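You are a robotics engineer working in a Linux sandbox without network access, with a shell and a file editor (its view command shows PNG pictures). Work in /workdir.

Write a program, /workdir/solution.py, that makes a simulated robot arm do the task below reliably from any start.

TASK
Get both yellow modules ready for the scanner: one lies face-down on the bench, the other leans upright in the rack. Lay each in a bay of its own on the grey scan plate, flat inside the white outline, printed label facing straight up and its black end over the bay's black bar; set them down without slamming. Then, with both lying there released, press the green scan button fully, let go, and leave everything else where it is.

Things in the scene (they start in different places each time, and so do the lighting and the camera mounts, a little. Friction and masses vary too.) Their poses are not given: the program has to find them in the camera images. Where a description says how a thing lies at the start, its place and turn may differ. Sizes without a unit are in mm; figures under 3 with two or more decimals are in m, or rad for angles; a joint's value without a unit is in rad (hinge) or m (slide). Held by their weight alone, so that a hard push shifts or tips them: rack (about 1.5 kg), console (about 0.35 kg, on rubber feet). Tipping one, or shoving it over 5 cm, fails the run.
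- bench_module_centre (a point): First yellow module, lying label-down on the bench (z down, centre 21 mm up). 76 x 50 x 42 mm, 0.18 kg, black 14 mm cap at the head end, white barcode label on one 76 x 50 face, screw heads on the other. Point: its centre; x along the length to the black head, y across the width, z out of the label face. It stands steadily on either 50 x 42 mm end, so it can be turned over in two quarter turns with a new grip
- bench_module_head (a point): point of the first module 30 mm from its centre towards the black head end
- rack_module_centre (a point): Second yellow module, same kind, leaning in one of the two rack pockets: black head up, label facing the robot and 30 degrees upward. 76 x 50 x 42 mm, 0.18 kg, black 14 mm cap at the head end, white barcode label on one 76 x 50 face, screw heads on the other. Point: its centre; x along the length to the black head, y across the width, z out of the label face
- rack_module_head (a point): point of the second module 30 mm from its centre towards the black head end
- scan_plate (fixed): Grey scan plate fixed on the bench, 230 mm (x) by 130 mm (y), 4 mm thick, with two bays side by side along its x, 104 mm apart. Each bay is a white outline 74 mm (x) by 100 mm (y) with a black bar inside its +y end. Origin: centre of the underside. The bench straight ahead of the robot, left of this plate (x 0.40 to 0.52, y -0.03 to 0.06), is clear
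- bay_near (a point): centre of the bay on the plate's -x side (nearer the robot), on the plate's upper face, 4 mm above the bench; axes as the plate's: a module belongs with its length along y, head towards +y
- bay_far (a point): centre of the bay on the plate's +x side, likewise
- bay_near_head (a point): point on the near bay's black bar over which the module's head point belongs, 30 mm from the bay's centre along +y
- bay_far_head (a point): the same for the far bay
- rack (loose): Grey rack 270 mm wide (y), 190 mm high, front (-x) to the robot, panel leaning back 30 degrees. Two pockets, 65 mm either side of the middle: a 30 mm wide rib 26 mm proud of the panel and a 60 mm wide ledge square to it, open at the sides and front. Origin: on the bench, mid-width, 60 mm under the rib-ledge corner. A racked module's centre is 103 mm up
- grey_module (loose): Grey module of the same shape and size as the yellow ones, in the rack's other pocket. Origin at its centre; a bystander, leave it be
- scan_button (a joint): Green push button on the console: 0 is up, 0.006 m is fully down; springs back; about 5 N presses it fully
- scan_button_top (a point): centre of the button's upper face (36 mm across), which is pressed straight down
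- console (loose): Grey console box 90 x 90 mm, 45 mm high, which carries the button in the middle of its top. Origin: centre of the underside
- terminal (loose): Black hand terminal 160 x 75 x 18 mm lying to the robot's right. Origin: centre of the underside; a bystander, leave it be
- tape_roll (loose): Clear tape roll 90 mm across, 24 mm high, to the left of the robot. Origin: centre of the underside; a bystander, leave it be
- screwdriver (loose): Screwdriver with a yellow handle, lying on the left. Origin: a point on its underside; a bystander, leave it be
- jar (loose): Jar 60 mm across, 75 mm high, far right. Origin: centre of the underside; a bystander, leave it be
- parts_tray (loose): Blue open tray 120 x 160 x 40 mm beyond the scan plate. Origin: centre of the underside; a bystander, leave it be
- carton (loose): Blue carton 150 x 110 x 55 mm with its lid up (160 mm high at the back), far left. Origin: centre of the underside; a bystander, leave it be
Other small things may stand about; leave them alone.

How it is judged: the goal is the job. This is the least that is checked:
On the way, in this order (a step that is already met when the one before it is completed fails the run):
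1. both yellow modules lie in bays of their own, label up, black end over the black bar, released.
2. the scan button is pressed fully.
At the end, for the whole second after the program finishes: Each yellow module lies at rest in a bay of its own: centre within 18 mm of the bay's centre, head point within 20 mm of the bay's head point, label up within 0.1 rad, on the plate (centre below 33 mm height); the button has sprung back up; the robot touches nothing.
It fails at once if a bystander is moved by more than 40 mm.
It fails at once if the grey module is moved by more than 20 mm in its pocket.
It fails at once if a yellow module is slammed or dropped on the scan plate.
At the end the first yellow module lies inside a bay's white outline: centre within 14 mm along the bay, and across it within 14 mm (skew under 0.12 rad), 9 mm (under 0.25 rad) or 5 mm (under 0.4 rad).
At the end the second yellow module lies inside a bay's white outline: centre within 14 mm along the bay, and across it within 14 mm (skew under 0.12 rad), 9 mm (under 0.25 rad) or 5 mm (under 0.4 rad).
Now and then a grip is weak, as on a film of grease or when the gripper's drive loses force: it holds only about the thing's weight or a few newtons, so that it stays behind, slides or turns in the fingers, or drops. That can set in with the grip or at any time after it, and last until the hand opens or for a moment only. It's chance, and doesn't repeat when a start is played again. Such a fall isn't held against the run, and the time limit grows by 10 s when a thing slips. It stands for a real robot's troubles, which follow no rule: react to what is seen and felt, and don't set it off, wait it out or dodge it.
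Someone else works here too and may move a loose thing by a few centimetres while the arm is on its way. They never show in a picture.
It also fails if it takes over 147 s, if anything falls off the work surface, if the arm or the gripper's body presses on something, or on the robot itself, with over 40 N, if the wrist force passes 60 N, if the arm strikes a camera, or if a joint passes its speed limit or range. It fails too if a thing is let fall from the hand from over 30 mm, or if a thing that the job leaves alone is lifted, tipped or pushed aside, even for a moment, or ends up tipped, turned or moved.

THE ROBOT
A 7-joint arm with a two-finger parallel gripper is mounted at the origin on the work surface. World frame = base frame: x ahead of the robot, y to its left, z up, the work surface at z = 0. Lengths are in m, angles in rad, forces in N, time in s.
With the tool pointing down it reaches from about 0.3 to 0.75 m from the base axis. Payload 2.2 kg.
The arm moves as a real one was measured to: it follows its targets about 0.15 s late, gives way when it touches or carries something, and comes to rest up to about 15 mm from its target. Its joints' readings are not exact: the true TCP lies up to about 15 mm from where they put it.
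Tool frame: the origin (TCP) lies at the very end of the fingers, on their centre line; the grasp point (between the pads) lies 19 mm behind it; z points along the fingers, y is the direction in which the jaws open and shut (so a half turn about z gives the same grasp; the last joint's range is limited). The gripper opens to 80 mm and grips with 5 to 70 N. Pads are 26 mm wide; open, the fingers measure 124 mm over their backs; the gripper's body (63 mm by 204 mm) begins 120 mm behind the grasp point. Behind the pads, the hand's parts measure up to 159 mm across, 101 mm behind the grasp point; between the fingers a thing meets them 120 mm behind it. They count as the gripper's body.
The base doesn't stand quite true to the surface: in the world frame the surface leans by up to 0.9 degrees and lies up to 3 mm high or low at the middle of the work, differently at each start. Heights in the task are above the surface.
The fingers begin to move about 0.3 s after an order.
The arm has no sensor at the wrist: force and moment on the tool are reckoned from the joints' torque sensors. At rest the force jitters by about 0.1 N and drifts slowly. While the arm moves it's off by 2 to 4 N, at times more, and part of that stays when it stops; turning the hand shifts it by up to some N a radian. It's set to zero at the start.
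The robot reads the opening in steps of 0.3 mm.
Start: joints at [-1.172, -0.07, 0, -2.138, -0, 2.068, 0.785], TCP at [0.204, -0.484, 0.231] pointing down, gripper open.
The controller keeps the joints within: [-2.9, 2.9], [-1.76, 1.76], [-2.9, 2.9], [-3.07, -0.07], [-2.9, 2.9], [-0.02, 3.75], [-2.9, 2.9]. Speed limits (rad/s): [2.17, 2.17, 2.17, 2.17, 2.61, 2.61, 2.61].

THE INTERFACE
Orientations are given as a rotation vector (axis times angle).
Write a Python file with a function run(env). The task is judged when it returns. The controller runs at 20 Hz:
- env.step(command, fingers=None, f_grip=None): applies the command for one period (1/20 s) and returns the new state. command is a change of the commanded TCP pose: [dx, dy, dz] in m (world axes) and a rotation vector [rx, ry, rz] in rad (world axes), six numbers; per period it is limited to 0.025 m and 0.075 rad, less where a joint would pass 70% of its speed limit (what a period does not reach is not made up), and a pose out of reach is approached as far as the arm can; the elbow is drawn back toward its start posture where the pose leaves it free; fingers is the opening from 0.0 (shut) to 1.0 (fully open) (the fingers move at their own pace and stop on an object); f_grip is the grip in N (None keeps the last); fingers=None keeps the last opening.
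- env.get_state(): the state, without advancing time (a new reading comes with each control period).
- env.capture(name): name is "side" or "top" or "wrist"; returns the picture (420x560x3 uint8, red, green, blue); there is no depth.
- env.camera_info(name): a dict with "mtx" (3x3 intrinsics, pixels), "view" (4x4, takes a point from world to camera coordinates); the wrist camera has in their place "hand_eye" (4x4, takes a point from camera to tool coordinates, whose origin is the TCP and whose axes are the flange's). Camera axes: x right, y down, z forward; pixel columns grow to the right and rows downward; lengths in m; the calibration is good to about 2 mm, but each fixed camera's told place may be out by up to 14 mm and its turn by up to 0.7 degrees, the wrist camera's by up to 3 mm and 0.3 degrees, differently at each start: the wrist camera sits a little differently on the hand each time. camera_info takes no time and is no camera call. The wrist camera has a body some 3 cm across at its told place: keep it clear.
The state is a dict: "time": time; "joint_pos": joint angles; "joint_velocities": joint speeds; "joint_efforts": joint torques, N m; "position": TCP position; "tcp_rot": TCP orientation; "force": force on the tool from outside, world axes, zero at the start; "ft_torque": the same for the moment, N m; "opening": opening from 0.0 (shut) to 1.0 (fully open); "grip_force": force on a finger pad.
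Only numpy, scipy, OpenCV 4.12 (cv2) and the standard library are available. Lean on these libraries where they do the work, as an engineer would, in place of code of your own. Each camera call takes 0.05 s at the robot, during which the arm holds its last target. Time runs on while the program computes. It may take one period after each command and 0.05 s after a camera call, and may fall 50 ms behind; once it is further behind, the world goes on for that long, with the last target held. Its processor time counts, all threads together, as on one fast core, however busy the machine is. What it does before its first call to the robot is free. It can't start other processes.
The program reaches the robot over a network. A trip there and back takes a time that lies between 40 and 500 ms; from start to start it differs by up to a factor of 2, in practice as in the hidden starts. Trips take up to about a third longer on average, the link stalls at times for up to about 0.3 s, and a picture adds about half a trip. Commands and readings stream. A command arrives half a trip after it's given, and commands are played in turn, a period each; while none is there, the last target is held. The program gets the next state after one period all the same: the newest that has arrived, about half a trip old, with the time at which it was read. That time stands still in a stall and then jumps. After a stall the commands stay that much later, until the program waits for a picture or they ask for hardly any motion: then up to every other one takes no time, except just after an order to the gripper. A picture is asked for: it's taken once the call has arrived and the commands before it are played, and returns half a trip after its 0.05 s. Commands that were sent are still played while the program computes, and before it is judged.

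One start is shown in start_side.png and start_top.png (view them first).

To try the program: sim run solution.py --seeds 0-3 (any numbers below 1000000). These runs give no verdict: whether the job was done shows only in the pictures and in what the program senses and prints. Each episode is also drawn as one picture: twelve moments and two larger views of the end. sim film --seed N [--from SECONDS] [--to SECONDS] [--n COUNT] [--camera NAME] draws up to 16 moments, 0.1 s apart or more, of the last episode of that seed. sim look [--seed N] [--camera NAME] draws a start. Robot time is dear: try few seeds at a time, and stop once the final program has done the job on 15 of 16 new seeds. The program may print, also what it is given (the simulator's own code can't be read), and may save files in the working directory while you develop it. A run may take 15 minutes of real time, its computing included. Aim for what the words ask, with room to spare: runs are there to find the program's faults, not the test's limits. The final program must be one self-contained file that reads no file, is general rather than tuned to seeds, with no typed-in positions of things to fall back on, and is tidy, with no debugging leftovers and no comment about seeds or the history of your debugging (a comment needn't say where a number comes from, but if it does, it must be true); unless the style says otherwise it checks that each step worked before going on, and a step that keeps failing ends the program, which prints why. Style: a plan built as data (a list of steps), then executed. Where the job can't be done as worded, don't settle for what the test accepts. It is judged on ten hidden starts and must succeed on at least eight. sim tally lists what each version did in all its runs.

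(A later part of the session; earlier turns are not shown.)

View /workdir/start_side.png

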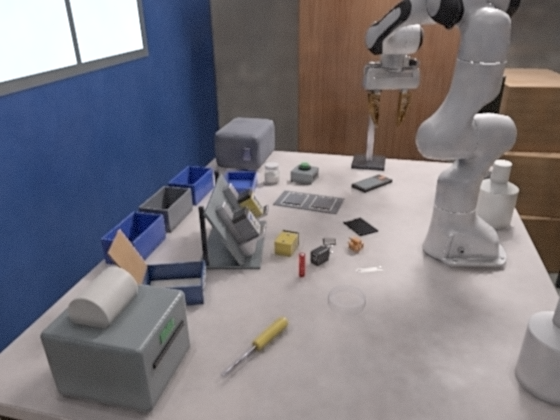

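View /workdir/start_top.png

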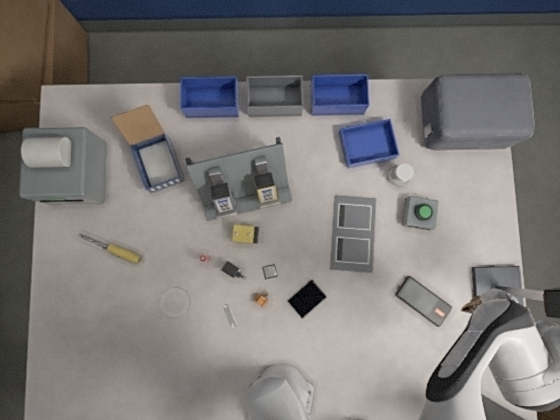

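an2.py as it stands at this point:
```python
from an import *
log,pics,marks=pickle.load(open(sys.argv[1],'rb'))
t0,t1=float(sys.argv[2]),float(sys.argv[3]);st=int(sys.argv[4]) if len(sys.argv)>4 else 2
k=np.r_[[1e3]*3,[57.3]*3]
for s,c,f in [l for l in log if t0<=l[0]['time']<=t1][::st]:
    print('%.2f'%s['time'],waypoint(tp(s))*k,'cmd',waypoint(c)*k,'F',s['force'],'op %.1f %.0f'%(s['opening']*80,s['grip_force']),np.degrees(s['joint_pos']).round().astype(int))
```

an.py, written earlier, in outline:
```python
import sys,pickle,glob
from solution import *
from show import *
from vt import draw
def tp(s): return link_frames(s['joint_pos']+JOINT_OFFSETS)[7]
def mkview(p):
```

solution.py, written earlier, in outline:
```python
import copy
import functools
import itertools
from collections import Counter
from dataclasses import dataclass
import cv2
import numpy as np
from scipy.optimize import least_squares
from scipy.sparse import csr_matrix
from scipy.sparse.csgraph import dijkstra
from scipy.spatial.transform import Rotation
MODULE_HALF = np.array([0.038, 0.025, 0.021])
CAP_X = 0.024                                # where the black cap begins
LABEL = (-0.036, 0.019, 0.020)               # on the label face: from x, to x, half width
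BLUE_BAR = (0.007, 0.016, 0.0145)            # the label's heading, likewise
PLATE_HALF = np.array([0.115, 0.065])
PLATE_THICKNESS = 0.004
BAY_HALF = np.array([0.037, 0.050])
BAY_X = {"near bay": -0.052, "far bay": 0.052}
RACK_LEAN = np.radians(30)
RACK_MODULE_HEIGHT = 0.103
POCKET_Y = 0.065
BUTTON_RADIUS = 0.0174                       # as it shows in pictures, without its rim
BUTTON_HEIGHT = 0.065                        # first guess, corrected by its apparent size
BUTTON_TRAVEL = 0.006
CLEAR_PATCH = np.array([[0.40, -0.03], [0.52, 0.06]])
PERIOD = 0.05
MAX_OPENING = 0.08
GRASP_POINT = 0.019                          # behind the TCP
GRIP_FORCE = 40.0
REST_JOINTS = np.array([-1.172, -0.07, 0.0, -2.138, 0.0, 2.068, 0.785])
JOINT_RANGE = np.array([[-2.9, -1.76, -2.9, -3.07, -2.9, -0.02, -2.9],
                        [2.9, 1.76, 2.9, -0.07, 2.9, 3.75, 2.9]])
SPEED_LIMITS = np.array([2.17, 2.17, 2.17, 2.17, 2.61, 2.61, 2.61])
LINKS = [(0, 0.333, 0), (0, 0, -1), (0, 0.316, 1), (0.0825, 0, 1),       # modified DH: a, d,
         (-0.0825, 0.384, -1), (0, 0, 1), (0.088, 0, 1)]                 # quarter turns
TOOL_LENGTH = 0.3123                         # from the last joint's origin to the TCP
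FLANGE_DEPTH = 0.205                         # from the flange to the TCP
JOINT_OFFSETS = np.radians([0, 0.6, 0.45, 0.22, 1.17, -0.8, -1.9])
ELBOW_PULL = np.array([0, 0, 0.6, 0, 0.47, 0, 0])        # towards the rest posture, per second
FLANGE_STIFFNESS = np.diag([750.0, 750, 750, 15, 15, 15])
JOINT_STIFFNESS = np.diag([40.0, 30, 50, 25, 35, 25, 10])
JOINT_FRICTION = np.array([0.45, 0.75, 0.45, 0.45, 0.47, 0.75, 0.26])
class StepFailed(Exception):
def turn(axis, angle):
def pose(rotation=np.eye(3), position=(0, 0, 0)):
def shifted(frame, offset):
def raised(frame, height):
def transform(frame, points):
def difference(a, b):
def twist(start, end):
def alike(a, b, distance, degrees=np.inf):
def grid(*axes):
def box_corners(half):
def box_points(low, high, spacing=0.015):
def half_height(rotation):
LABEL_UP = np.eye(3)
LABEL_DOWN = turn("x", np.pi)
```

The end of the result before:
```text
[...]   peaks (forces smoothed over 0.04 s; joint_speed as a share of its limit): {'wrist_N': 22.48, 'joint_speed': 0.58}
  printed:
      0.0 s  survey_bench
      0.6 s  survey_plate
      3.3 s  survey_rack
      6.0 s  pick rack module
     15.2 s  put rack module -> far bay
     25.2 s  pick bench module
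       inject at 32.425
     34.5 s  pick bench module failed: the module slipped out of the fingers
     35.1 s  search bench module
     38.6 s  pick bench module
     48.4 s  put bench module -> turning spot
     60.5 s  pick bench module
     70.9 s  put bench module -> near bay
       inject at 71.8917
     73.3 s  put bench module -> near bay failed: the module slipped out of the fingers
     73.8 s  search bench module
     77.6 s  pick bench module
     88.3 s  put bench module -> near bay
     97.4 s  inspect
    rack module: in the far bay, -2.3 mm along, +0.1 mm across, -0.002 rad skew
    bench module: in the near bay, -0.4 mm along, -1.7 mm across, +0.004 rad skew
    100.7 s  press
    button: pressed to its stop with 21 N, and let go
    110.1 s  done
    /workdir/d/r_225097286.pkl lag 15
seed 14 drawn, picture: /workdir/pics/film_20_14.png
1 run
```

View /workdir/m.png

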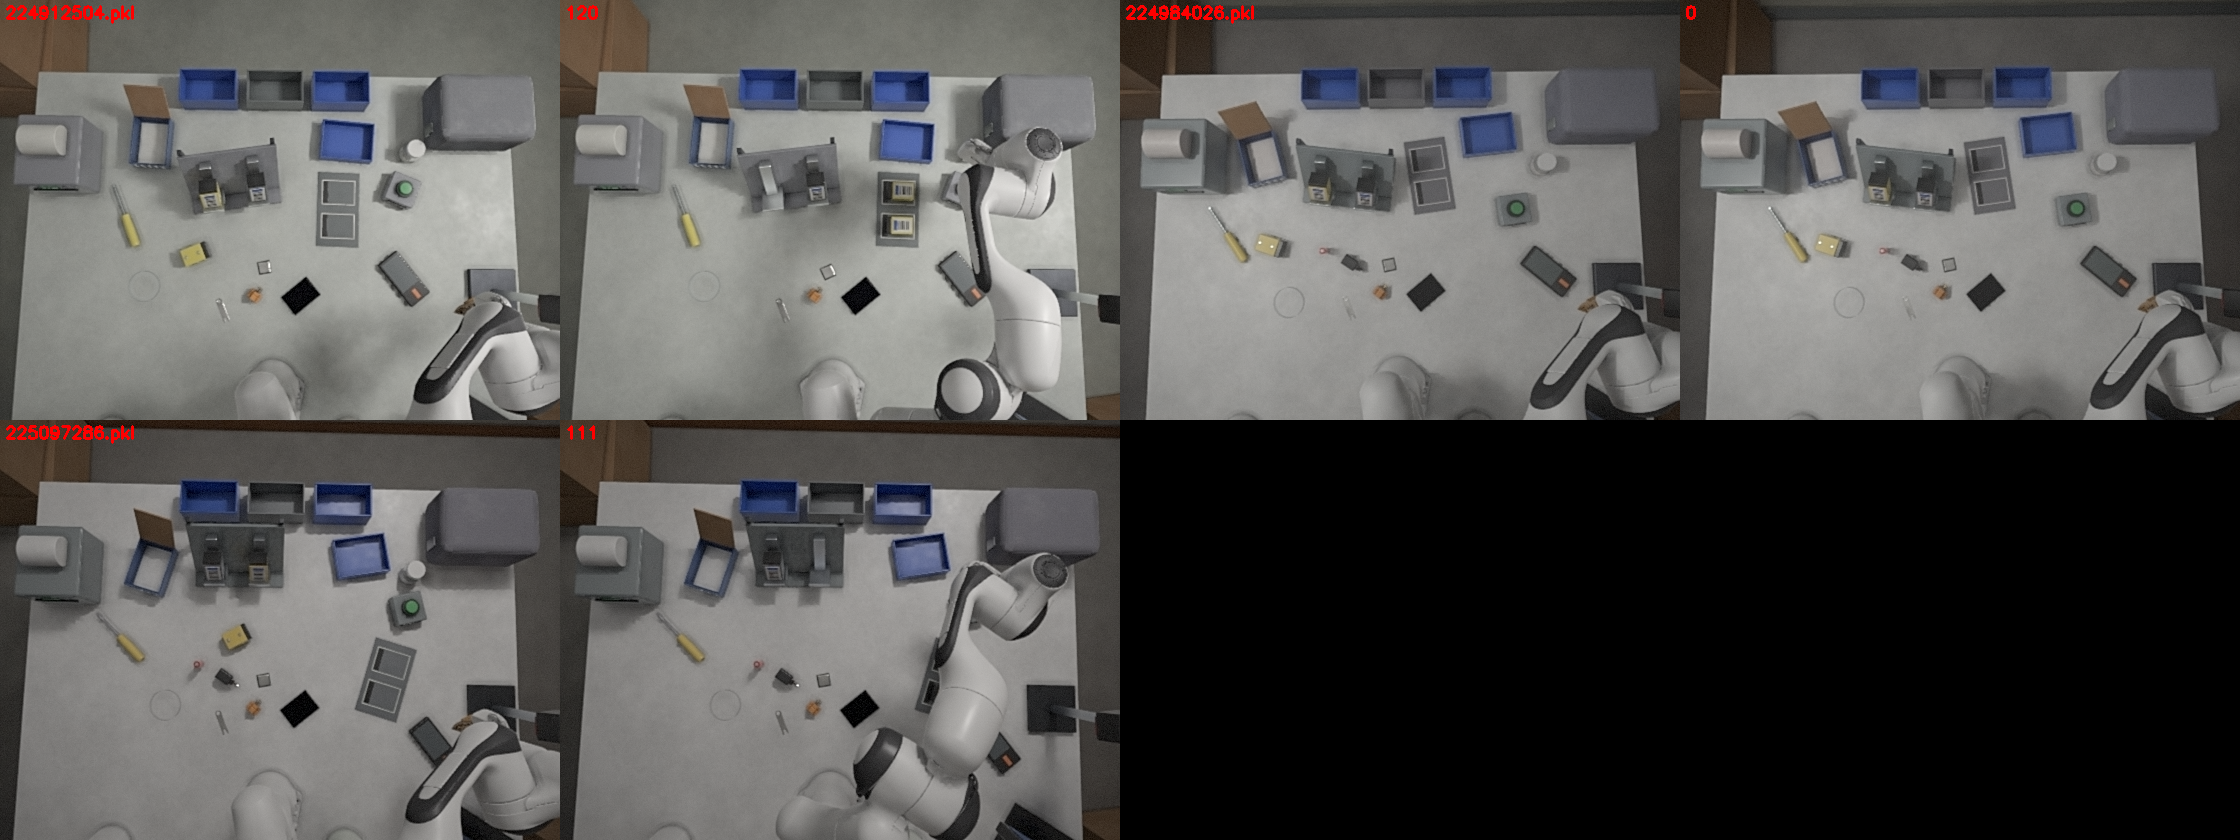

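```bash
cd /workdir && sim tally | tail -4; python3 an.py d/r_224984026.pkl 17 70 2>/dev/null| cut -c1-200; python3 an2.py d/r_224984026.pkl 61 64 2 | cut -c1-190; sim film --seed 13 --from 61.3 --to 63.5 --n 12
```

```text
version 8, injA.py: 1 runs, on seeds 12; peak wrist force 22 N, highest fall 45 mm, largest shift of a thing to be left alone 18 mm
version 9, injB.py: 1 runs, on seeds 13; peak wrist force 61 N, highest fall 53 mm, largest shift of a thing to be left alone 2 mm
version 10, injC.py: 1 runs, on seeds 14; peak wrist force 22 N, highest fall 36 mm, largest shift of a thing to be left alone 0 mm
The program as it stands hasn't run.
17.1 wrist tool [574.4 230.4 183.2  -4.4 -43.3 173.2] op 47.5 F 40
      mod 36 held 0.02s ['[ 1.   2.3 -3.9] [165.  -0.   0.]'] exp [ 1.1  0.  -4. ] [165.   0.  -0.]
22.4 wrist tool [550.3 115.3 235.8  -0.2   3.3  13.7] op 79.8 F 0
      mod 151  0.39s ['[427.5 158.6  25.7] [  54.9  -89.8 -126.5]', '[385.1 359.9  21.2] [179.7  -0.1  71.7]'] 
26.1 wrist tool [432.7 157.9  85.   -0.2   8.7   0.1] op 79.8 F 0
      mod 151  0.13s ['[427.4 158.5  27. ] [  74.5  -89.3 -106.7]'] exp [427.5 158.6  25.7] [  54.9  -89.8 -126.5]
28.1 wrist tool [422.4 158.4  33.4   0.7   4.3  -1.8] op 79.8 F 0
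      mod 151  0.12s ['[427.5 159.2  27.6] [  71.1  -89.1 -110.3]'] exp [427.4 158.5  27. ] [  74.5  -89.3 -106.7]
31.9 wrist tool [428.6 159.2  87.1  -0.3   4.2  -1.2] op 39.6 F 40
      mod 36 held 0.02s ['[-0.4  2.6 -3.7] [-89.8  85.  -90.3]'] exp [-0.3  0.  -3.7] [-90.  85. -90.]
35.7 wrist tool [414.5   5.   90.   -0.8   1.8 134.2] op 39.6 F 40
      mod 36 held 0.02s ['[-0.1  2.6 -3.8] [-89.7  85.  -90.3]'] exp [-0.4  2.6 -3.7] [-89.8  85.  -90.3]
42.4 wrist tool [424.1  -0.3  91.1  -4.   -4.2 134.9] op 79.8 F 0
      mod 151  0.12s ['[423.    2.5  27.5] [ 82.  -89.7  36.9]'] exp [422.6   2.   26.9] [ -71.1  -89.4 -116.1]
44.9 wrist tool [423.8  -3.9  91.5 -31.  -32.4 136.2] op 79.8 F 0
      mod 151  0.13s ['[423.2   3.6  26.4] [ 77.6 -89.2  32.9]'] exp [423.    2.5  27.5] [ 82.  -89.7  36.9]
47.0 wrist tool [425.    1.5  29.  -31.1 -31.1 135.2] op 79.8 F 0
      mod 151  0.24s ['[423.2   4.   27.6] [ 82.4 -88.8  37.8]'] exp [423.2   3.6  26.4] [ 77.6 -89.2  32.9]
50.8 wrist tool [427.1   1.8  87.7 -30.5 -31.7 135.4] op 39.6 F 40
      mod 36 held 0.02s ['[ 3.1  2.4 -3.7] [-90.   45.  -90.1]'] exp [ 3.2  0.  -3.8] [-90.  45. -90.]
54.4 wrist tool [418.   -4.5 114.2  25.4 -31.7  46. ] op 39.6 F 40
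      mod 36 held 0.02s ['[ 3.4  2.3 -4.1] [-90.   45.  -90.1]'] exp [ 3.1  2.4 -3.7] [-90.   45.  -90.1]
61.3 wrist tool [421.4   8.2 114.7  32.8 -32.4  45. ] op 79.8 F 0
      mod 151  0.12s ['[423.2   7.3  40.6] [ 89.7   0.2 -44.3]'] exp [421.9   1.9  40.8] [ 89.8   0.7 -44.8]
61.44 [421.4   8.  114.7  32.8 -32.4  45. ] cmd [420.7   2.5 114.3  31.1 -31.8  44.9] F [ 3.2 -3.  -1.6] op 79.8 0 [  83  -24 -124 -150 -119  211   80]
61.54 [421.4   7.9 114.7  32.8 -32.4  45. ] cmd [420.7   2.5 116.7  31.1 -31.8  44.9] F [ 3.2 -3.2 -1.7] op 79.8 0 [  83  -24 -124 -150 -119  211   80]
61.63 [421.4   7.9 114.7  32.8 -32.4  45. ] cmd [420.7   2.6 126.6  31.1 -31.4  44.4] F [ 3.2 -3.1 -1.7] op 79.8 0 [  83  -24 -124 -150 -119  211   80]
61.74 [421.4   8.  114.7  32.8 -32.4  45. ] cmd [420.7   2.7 137.6  31.1 -30.1  42.5] F [ 3.3 -3.1 -1.6] op 79.8 0 [  83  -24 -124 -150 -119  211   80]
61.83 [421.4   8.  114.7  32.8 -32.4  45. ] cmd [420.7   2.9 142.5  31.1 -28.5  40.3] F [ 3.4 -3.2 -1.7] op 79.8 0 [  83  -24 -124 -150 -119  211   80]
61.94 [421.2   8.  114.9  32.8 -32.3  45. ] cmd [420.7   3.1 144.1  31.2 -26.8  37.9] F [ 3.1 -3.3 -2.2] op 79.8 0 [  82  -24 -124 -150 -120  211   80]
62.03 [421.8   8.3 116.5  32.8 -32.3  45. ] cmd [420.7   3.3 144.3  31.2 -25.   35.4] F [ 1.9 -3.2 -2.6] op 79.8 0 [  82  -24 -123 -150 -120  211   81]
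62.13 [423.1  11.2 124.8  33.6 -32.4  44.5] cmd [420.7   3.5 144.3  31.2 -23.1  32.8] F [ 1.6 -3.6 -2. ] op 79.8 0 [  81  -24 -121 -149 -122  212   85]
62.20 [423.6  13.6 132.9  34.2 -32.1  43.8] cmd [420.7   3.7 144.3  31.2 -21.3  30.2] F [ 2.4 -3.8 -0.9] op 79.8 0 [  79  -24 -119 -148 -124  213   90]
62.34 [422.9  13.9 142.7  34.1 -30.4  41.4] cmd [420.7   4.  144.3  31.2 -19.3  27.5] F [ 2.5 -4.  -1.4] op 79.8 0 [  77  -24 -114 -145 -132  213  103]
62.44 [421.   11.8 143.6  33.3 -28.6  39. ] cmd [420.7   4.2 144.3  31.2 -17.3  24.7] F [ 2.8 -3.  -1.7] op 79.8 0 [  77  -24 -111 -143 -138  213  114]
62.54 [418.4   8.7 142.6  32.3 -26.7  36.5] cmd [420.7   4.4 144.3  31.2 -15.3  21.8] F [ 3.3 -0.9 -0.5] op 79.8 0 [  77  -24 -109 -141 -144  214  124]
62.62 [416.6   7.1 141.6  31.6 -25.3  34.5] cmd [420.7   4.7 144.3  31.2 -13.2  18.8] F [ 2.2 -1.2 -0.1] op 79.8 0 [  77  -25 -107 -139 -149  214  133]
62.73 [415.    7.2 140.5  31.2 -23.7  32.3] cmd [420.7   4.9 144.3  31.2 -10.9  15.7] F [ 3.1 -1.9  0.7] op 79.8 0 [  78  -27 -105 -137 -157  214  145]
62.83 [416.2   9.6 140.4  31.3 -22.9  29.9] cmd [420.7   5.2 144.3  31.2  -8.6  12.5] F [ 2.3 -3.1  0.9] op 79.8 0 [  78  -29 -104 -136 -161  214  153]
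62.94 [417.9  17.1 139.3  32.  -22.1  26.4] cmd [420.7   5.4 144.3  31.2  -6.1   9. ] F [ 3.4 -3.6 -1.7] op 79.8 0 [  80  -30 -104 -135 -164  214  160]
63.04 [416.2  25.1 134.1  32.5 -20.9  23.7] cmd [420.7   5.7 144.3  31.3  -3.6   5.4] F [ 4.  -4.2 -1. ] op 79.8 0 [  83  -31 -106 -135 -164  214  163]
63.14 [413.8  34.1 125.9  33.3 -19.6  20.7] cmd [420.7   6.  144.3  31.3  -0.9   1.6] F [ 3.7 -4.2  1.1] op 79.8 0 [  87  -30 -109 -135 -162  214  165]
63.23 [412.3  40.8 117.5  33.8 -18.5  17.9] cmd [420.7   6.4 144.3  31.3   2.   -2.4] F [ 3.7 -3.9 -1.3] op 79.8 0 [  91  -30 -113 -135 -159  214  165]
picture: /workdir/pics/part_2_13.png
```

View /workdir/pics/part_2_13.png

```bash
cd /workdir && cat > qs.py <<'E'
from an import *
for fn in sys.argv[1:]:
    log,pics,marks=pickle.load(open(fn,'rb'));print(fn)
    Q=np.array([l[0]['joint_pos'] for l in log]);print(' slack deg',np.degrees(np.minimum(Q-JOINT_RANGE[0],JOINT_RANGE[1]-Q).min(0)))
    if len(sys.argv)==2:
      for p in pics:
        if p[0]=='wrist':
            q=solve_joints(tp(p[2]));print('  %.1f'%p[2]['time'],np.degrees(p[2]['joint_pos']).round().astype(int),None if q is None else np.degrees(q).round().astype(int))
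E
python3 qs.py d/r_224984026.pkl; python3 qs.py d/r_* old/r_224*  old/r_2239*; python3 an2.py d/r_224984026.pkl 63.2 64 1 | cut -c1-190
```

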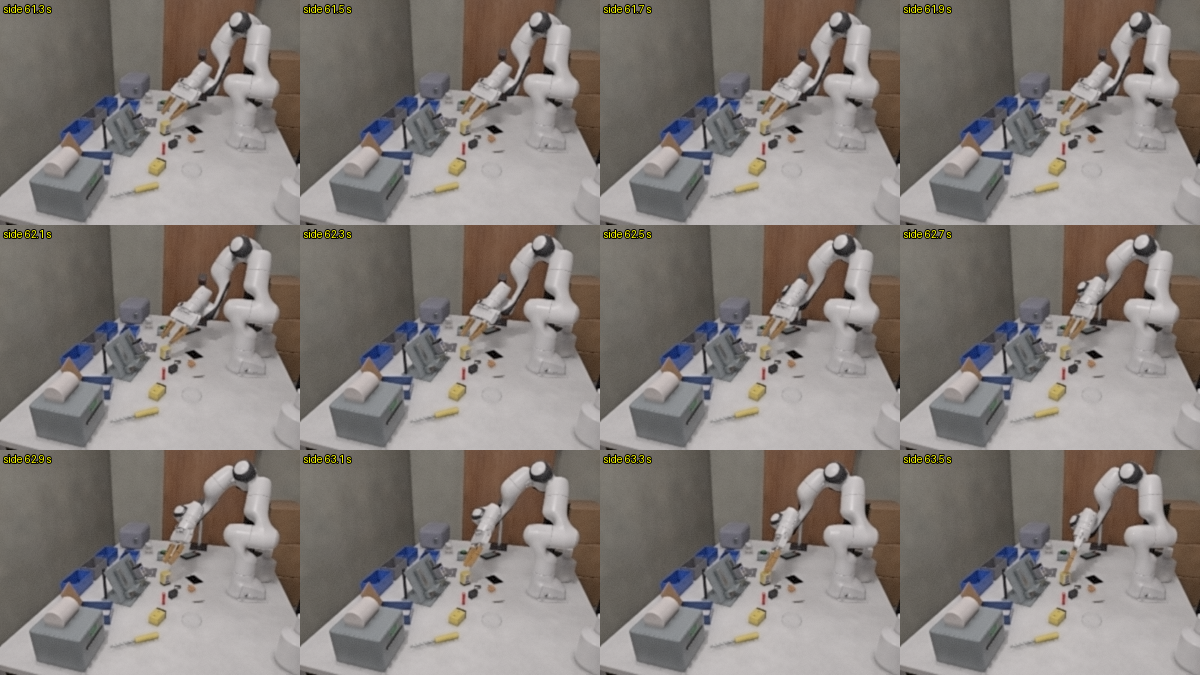

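```text
d/r_224984026.pkl
 slack deg [72.6 58.3 30.4 10.4  2.5  1.2  1.5]
  3.6 [ -28   12   18 -112   -3  126   30] [ -10   12    0 -112    3  125   25]
  5.7 [ -11  -37   15 -152   14  138   40] [   5  -35    0 -152    1  138   50]
  10.7 [  13    0   13 -136  -68  155  -40] [  17    1    9 -136  -66  154  -42]
  12.8 [  17    8    8 -136 -101  158  -10] [  15    9   10 -135 -100  157  -12]
  17.1 [  20   -1    4 -138  -82  160  -29] [   7    0   17 -138  -81  160  -31]
  22.4 [  11    4    0 -110   -1  113   45] [  12    5    0 -110    1  112   43]
  26.1 [  15    3    3 -135    2  131   63] [  19    4   -1 -135    4  131   61]
  28.1 [  16    6    3 -143    2  146   66] [  20    6    0 -143    4  145   63]
  31.9 [  17    0    2 -141    0  137   67] [  20    0    0 -140    2  137   65]
  35.7 [  12   -9  -12 -151   -5  141  -83] [   1   -8    0 -151   -1  140  -87]
  42.4 [   2  -11   -1 -155   -9  149  -80] [  -1  -11    2 -155   -7  148  -82]
  44.9 [ -19  -15   35 -164  -86  151    5] [ -48  -29   65 -166  -71  166   -4]
  47.0 [  -8    2   24 -159  -99  142   19] [ -24    3   41 -159  -98  140   17]
  50.8 [   6  -11   10 -163  -87  145    5] [ -41  -21   58 -164  -77  159    0]
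  54.4 [  74  -17 -114 -154 -116  209   79] [  38  -34  -54 -172   47  173  -64]
  61.3 [  83  -24 -124 -150 -119  211   80] [  37  -30  -55 -167   64  162  -79]
d/r_224912504.pkl
 slack deg [61.8  1.8 42.1  5.1  7.8 24.4 -0.7]
d/r_224984026.pkl
 slack deg [72.6 58.3 30.4 10.4  2.5  1.2  1.5]
d/r_225097286.pkl
 slack deg [99.  62.3 96.  17.5 96.6 30.8 52.5]
old/r_224070454.pkl
 slack deg [99.  46.3 49.8  7.5 62.2 16.4 50.6]
old/r_224714393.pkl
 slack deg [ 99.   50.  125.8  22.1  99.3  30.3  54.3]
old/r_224714719.pkl
 slack deg [ 84.4  62.3  58.   14.2 105.5  40.5  49.2]
old/r_224722513.pkl
 slack deg [ 99.   53.4 130.4  23.4  99.8  47.   60.6]
old/r_224744015.pkl
 slack deg [96.8 32.9 46.   2.7 89.7 29.3 29.9]
old/r_223976654.pkl
 slack deg [ 99.   54.3 110.9  20.2  99.2  28.4  60.1]
old/r_223984234.pkl
 slack deg [74.1 32.6 49.2  6.2 92.  22.9 60.5]
old/r_223999800.pkl
 slack deg [ 99.   33.1 126.8  18.9  84.   38.4  56. ]
63.23 [412.3  40.8 117.5  33.8 -18.5  17.9] cmd [420.7   6.4 144.3  31.3   2.   -2.4] F [ 3.7 -3.9 -1.3] op 79.8 0 [  91  -30 -113 -135 -159  214  165]
63.27 [410.8  44.6 111.5  33.9 -17.8  16.2] cmd [420.7   6.5 144.3  31.3   3.5  -4.4] F [ 1.5 -3.4 -1.2] op 79.8 0 [  94  -29 -116 -135 -157  214  165]
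```

```bash
cd /workdir && python3 qs.py d/r_224912504.pkl; cat > qm.py <<'E'
from an import *
import solution as S
from scipy.optimize import least_squares
segs=[]
for fn in glob.glob('d/r_*')+glob.glob('old/r_224*')+glob.glob('old/r_2239*'):
    log,pics,marks=pickle.load(open(fn,'rb'))
    T=np.array([l[0]['time'] for l in log]);W=[p for p in pics if p[0]=='wrist']
    for a,b in zip(W,W[1:]):
        i,j=np.searchsorted(T,a[2]['time']-1e-6),np.searchsorted(T,b[2]['time']-1e-6)
        if j-i>10 and i>0: segs.append((fn,a[2]['time'],a[2]['joint_pos'],b[2]['joint_pos'],[l[1] for l in log[i-1:j]],b[2]['time']-a[2]['time']))
pickle.dump(segs,open('d/segs.pkl','wb'))
E=[]
for fn,t,q0,q1,P,dt in segs:
    q=q0+JOINT_OFFSETS
    for a,b in zip(P,P[1:]): q=q+joint_change(q,twist(a,b),PERIOD)
    e=np.degrees(q-JOINT_OFFSETS-q1);E.append(e)
    if abs(e).max()>10: print(fn[-13:],'%.1f'%t,np.degrees(q0).round(),np.degrees(q1).round(),e.round())
print(len(E),np.std(E,0))
E
python3 qm.py
```

```text
d/r_224912504.pkl
 slack deg [61.8  1.8 42.1  5.1  7.8 24.4 -0.7]
  3.5 [ -38   -2   15 -129    3  129   27] [ -21   -1   -1 -128    3  128   25]
  5.7 [ -14  -38   17 -151   17  136   39] [   5  -36   -1 -151    1  137   49]
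  8.1 [ -12   -8   32 -152    4  182   53] [   4   -6   12 -152  -17  181   69]
  10.8 [ -89  -10  106 -151  -22  188   79] [   6    4    5 -142  -79  178  124]
  15.3 [ -24   -9   43 -149  -13  177   71] [   2   -6   14 -148  -31  174   84]
  22.3 [   9  -10    8 -146  -22  170   76] [  10  -10    9 -146  -21  169   74]
  24.6 [   2   -8   14 -148  -35  174   88] [   1   -7   16 -148  -33  174   86]
  26.9 [   0    5   12 -141  -79  177  128] [  10    5    2 -141  -77  177  125]
  31.0 [  11   -6    5 -147  -39  173   92] [   2   -6   14 -147  -35  173   87]
  34.6 [   4   17  -16 -121  -30  141  -31] [ -10   18   -1 -120  -34  138  -29]
  41.5 [   3   18  -14 -119  -34  138  -26] [  -9   18   -1 -119  -38  136  -25]
  44.9 [  39   12   13 -131  -46  114   15] [  43   12    9 -131  -44  114   12]
  47.0 [  48   21    4 -128  -46  116   20] [  46   22    7 -128  -46  115   19]
  50.9 [  58   15   -5 -129  -41  114   15] [  45   16    9 -128  -43  111   15]
  57.3 [   5  -31   -1 -147   -3  118   50] [   3  -31    1 -147   -1  117   47]
  62.2 [  17  -24    7 -170  -48  145  -22] [   2  -26   25 -171  -36  149  -31]
  64.5 [  15   -6   13 -165  -70  144    2] [  -6   -7   35 -165  -67  145   -1]
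  68.5 [  24  -19    6 -167  -57  139  -12] [   1  -21   31 -168  -46  144  -20]
  73.1 [  53  -12  -33 -159  -98  133  164] [ -44  -22   64 -159  -88  156  164]
  83.7 [  99  -86  -93 -168 -142   72  157] [ -62  -60   88 -168  -37  197  154]
  87.6 [  55  -76 -103 -153  -43  149  156] [  -1    2  -28 -149   73  121   76]
  90.3 [  74  -64 -114 -153  -18  169  136] [  -1   15  -21 -146   88  121   68]
  94.3 [  68  -49  -94 -157   15  164  122] [   5    1  -25 -150   79  127   81]
  99.8 [  76  -57 -104 -121  -28  119  -52] [ -28   17   -5 -121   34  115  -98]
  106.5 [  79  -52 -109 -115  -20  117  -62] [ -33   21   -5 -114   33  110 -100]
  109.8 [  78  -10  -97 -123  -15  123   36] [ -22    1    1 -123   -3  124   26]
  112.3 [ 102  -43 -122  -92  -41  111   69] [-33  27   0 -95  -2 120  46]
225097286.pkl 48.4 [  35.   10.   -7. -135.  -52.  134.   -5.] [  38.    7.  -64. -146.   62.  111. -101.] [ 25. -25. -25.  -4. -13.  17.   8.]
224984026.pkl 5.7 [ -11.  -37.   15. -152.   14.  138.   40.] [  13.    0.   13. -136.  -68.  155.  -40.] [ -7.  -1.   8.  -1. -13.   0.  12.]
224984026.pkl 10.7 [  13.    0.   13. -136.  -68.  155.  -40.] [  17.    8.    8. -136. -101.  158.  -10.] [  3.   0.  -3.   0.  21.   2. -18.]
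224984026.pkl 50.8 [   6.  -11.   10. -163.  -87.  145.    5.] [  74.  -17. -114. -154. -116.  209.   79.] [-62.  32.  60.  -1.  19.  30. -13.]
224984026.pkl 54.4 [  74.  -17. -114. -154. -116.  209.   79.] [  83.  -24. -124. -150. -119.  211.   80.] [-37. -28.  32. -19.  54. -45. -65.]
224912504.pkl 8.1 [ -12.   -8.   32. -152.    4.  182.   53.] [ -89.  -10.  106. -151.  -22.  188.   79.] [-11.   3.   9.  -3.   2.   3.  -4.]
224912504.pkl 62.2 [  17.  -24.    7. -170.  -48.  145.  -22.] [  15.   -6.   13. -165.  -70.  144.    2.] [ -3.  -3.  -2.  -1.   8.   7. -11.]
224912504.pkl 68.5 [  24.  -19.    6. -167.  -57.  139.  -12.] [  53.  -12.  -33. -159.  -98.  133.  164.] [-44.   3.  41.  -1. -12.  10.  29.]
224912504.pkl 73.1 [  53.  -12.  -33. -159.  -98.  133.  164.] [  99.  -86.  -93. -168. -142.   72.  157.] [-76.  82.  89.   9.  37.  72.  26.]
224912504.pkl 83.7 [  99.  -86.  -93. -168. -142.   72.  157.] [  55.  -76. -103. -153.  -43.  149.  156.] [  6. -32.  11.   5. -28. -28.  24.]
224912504.pkl 87.6 [  55.  -76. -103. -153.  -43.  149.  156.] [  74.  -64. -114. -153.  -18.  169.  136.] [-11.  -4.   0.   1. -11. -10.   1.]
224912504.pkl 94.3 [  68.  -49.  -94. -157.   15.  164.  122.] [  76.  -57. -104. -121.  -28.  119.  -52.] [ -2. -20.   7.   4. -17. -12.  10.]
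224912504.pkl 99.8 [  76.  -57. -104. -121.  -28.  119.  -52.] [  79.  -52. -109. -115.  -20.  117.  -62.] [ -7. -30.  15.   2. -29. -15.  20.]
224714393.pkl 7.5 [  -1.    6.   17. -137.   -4.  179.   52.] [  20.   13.   -7. -136.  -25.  183.   72.] [-13.   1.  16.  -2.  24.   4. -24.]
224714719.pkl 33.6 [  61.  -36.  -88. -153.   15.  142.  -63.] [  61.  -31.  -85. -154.   23.  143.  -69.] [ -1.  -7.  -1.  -2. -12.   2.   9.]
224744015.pkl 65.0 [   7.  -19.   -6. -163.   15.  158.    4.] [  -9.  -12.   33. -158.  -60.  139.    0.] [ 13.   6.  -9.   6.  -0. -13.   4.]
224744015.pkl 78.7 [  68.  -52. -117. -111.  -13.  102.  -81.] [  66.  -60. -112. -105.  -22.   98.  -75.] [ -7. -36.  23.   3. -31. -20.  22.]
224744015.pkl 84.7 [  66.  -60. -112. -105.  -22.   98.  -75.] [   9.  -14.  -48. -137.  -14.  129.   19.] [ 12.  -2. -12.  -0.  -5.   1.   4.]
224070454.pkl 37.4 [ 34.  50.  -6. -64. -12.  86.  22.] [  15.   -4.  -43. -155.   67.  122.  -94.] [ 10.  -5. -11.  -4.   4.   6.  -4.]
224070454.pkl 93.3 [  58.  -42. -106. -132.  -11.  128.  -60.] [  55.  -47. -108. -127.  -12.  124.  -64.] [ -5. -20.   9.   2. -25. -10.  17.]
224070454.pkl 100.4 [  55.  -47. -108. -127.  -12.  124.  -64.] [  52.  -26.  -97. -138.  -13.  135.  -55.] [ -1.  -8.   1.   1. -11.  -2.   8.]
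224070454.pkl 122.2 [ -22.   -4.  -12. -147.  -19.  143.  -43.] [ -26.    4.   -8. -148.  -30.  151.  -34.] [  1.  -0.  -1.   0.  12.  -0. -10.]
223976654.pkl 30.0 [ 55.  42. -10. -85. -26.  96.   8.] [  28.   -7.  -49. -151.   49.  129.  -86.] [ 11.  -7. -11.  -4.   1.   7.  -2.]
223984234.pkl 56.5 [  48.  -41. -102. -138.   -5.  130.  -65.] [  52.  -49. -108. -127.   -9.  120.  -67.] [ -7. -20.   8.   0. -22.  -6.  17.]
241 [8.  7.7 8.5 2.4 7.3 7.  6.7]
```

```bash
cd /workdir && cat > qfit.py <<'E'
from an import *
segs=pickle.load(open('d/segs.pkl','rb'))
segs=[s for s in segs if not(('224912504' in s[0] and 68<s[1]<80) or ('224984026' in s[0] and s[1]>60))]
N=max(len(s[4]) for s in segs);n=len(segs)
TW=np.zeros((N,n,6));ON=np.zeros((N,n,1))
for k,s in enumerate(segs):
    for i,(a,b) in enumerate(zip(s[4],s[4][1:])): TW[i,k]=twist(a,b);ON[i,k]=1
Q0=np.array([s[2] for s in segs]);Q1=np.array([s[3] for s in segs])
def jac(q,behind=0):
    F=np.tile(np.eye(4),(len(q),1,1));A=[];P=[]
    for (a,d,qu),an in zip(LINKS,q.T):
        c,s=np.cos(an),np.sin(an);ca,sa=1-abs(qu),qu;M=np.zeros_like(F)
        M[:,0,0]=c;M[:,0,1]=-s;M[:,0,3]=a;M[:,1,0]=s*ca;M[:,1,1]=c*ca;M[:,1,2]=-sa;M[:,1,3]=-d*sa;M[:,2,0]=s*sa;M[:,2,1]=c*sa;M[:,2,2]=ca;M[:,2,3]=d*ca;M[:,3,3]=1
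        F=F@M;A.append(F[:,:3,2]);P.append(F[:,:3,3])
    A=np.stack(A,1);P=np.stack(P,1);t=P[:,6]+A[:,6]*TOOL_LENGTH
    return np.concatenate([np.cross(A,t[:,None]-P),A],2).transpose(0,2,1)
def sim(g,W=np.ones(7),cap=9,rest=REST_JOINTS):
    q=Q0.copy()
    for i in range(N):
        m=ON[i,:,0]>0
        if not m.any():break
        J=jac(q[m]);pull=PERIOD*g*(rest-q[m]);JW=J*W
        Ji=JW.transpose(0,2,1)@np.linalg.inv(JW@J.transpose(0,2,1)+1e-6*np.eye(6))
        nul=pull-(Ji@(J@pull[...,None]))[...,0]
        nul/=np.maximum(abs(nul).max(1,keepdims=True)/cap,1)
        q[m]+=nul+(Ji@TW[i,m][...,None])[...,0]
    return np.degrees(q-Q1)
def rep(name,f,x0):
    r=least_squares(lambda x:f(x).ravel(),x0,loss='soft_l1',f_scale=2,max_nfev=12,diff_step=None);e=f(r.x)
    print(name,np.round(r.x,3).tolist(),'cost %.0f'%r.cost,'std',e.std(0),'n>10',(abs(e).max(1)>10).sum(),flush=True);return e
if __name__=='__main__':
  e=sim(ELBOW_PULL);print('now',e.std(0),(abs(e).max(1)>10).sum())
  rep('7 gains',lambda x:sim(x),ELBOW_PULL+.01)
  rep('uniform',lambda x:sim(x[0]*np.ones(7)),[.3])
  rep('2..6',lambda x:sim(x[0]*np.r_[0,1,1,1,1,1,0]),[.3])
  rep('7 gains cap',lambda x:sim(x[:7],cap=x[7]),np.r_[ELBOW_PULL+.01,.01])
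E
time OMP_NUM_THREADS=1 python3 qfit.py
```

```text
now [ 7.7  7.8  7.2  3.2 10.4  9.6 10.7] 23
7 gains [0.018, 0.489, 0.668, 0.191, 0.638, 0.653, -0.062] cost 4746 std [ 7.4  6.2  6.6  3.3  9.7  9.  10.4] n>10 11
uniform [0.038] cost 12737 std [11.9  7.9 11.9  3.  11.2  9.5 10.5] n>10 98
2..6 [0.598] cost 4958 std [ 7.6  6.4  6.9  3.3  9.8  9.  10.5] n>10 14
7 gains cap [0.02, 0.475, 0.666, -0.217, 0.655, 0.847, -0.07, -0.01] cost 3408 std [3.7 2.5 3.5 2.1 5.2 3.7 5.3] n>10 11

real	0m10.985s
user	0m10.872s
sys	0m0.079s
```

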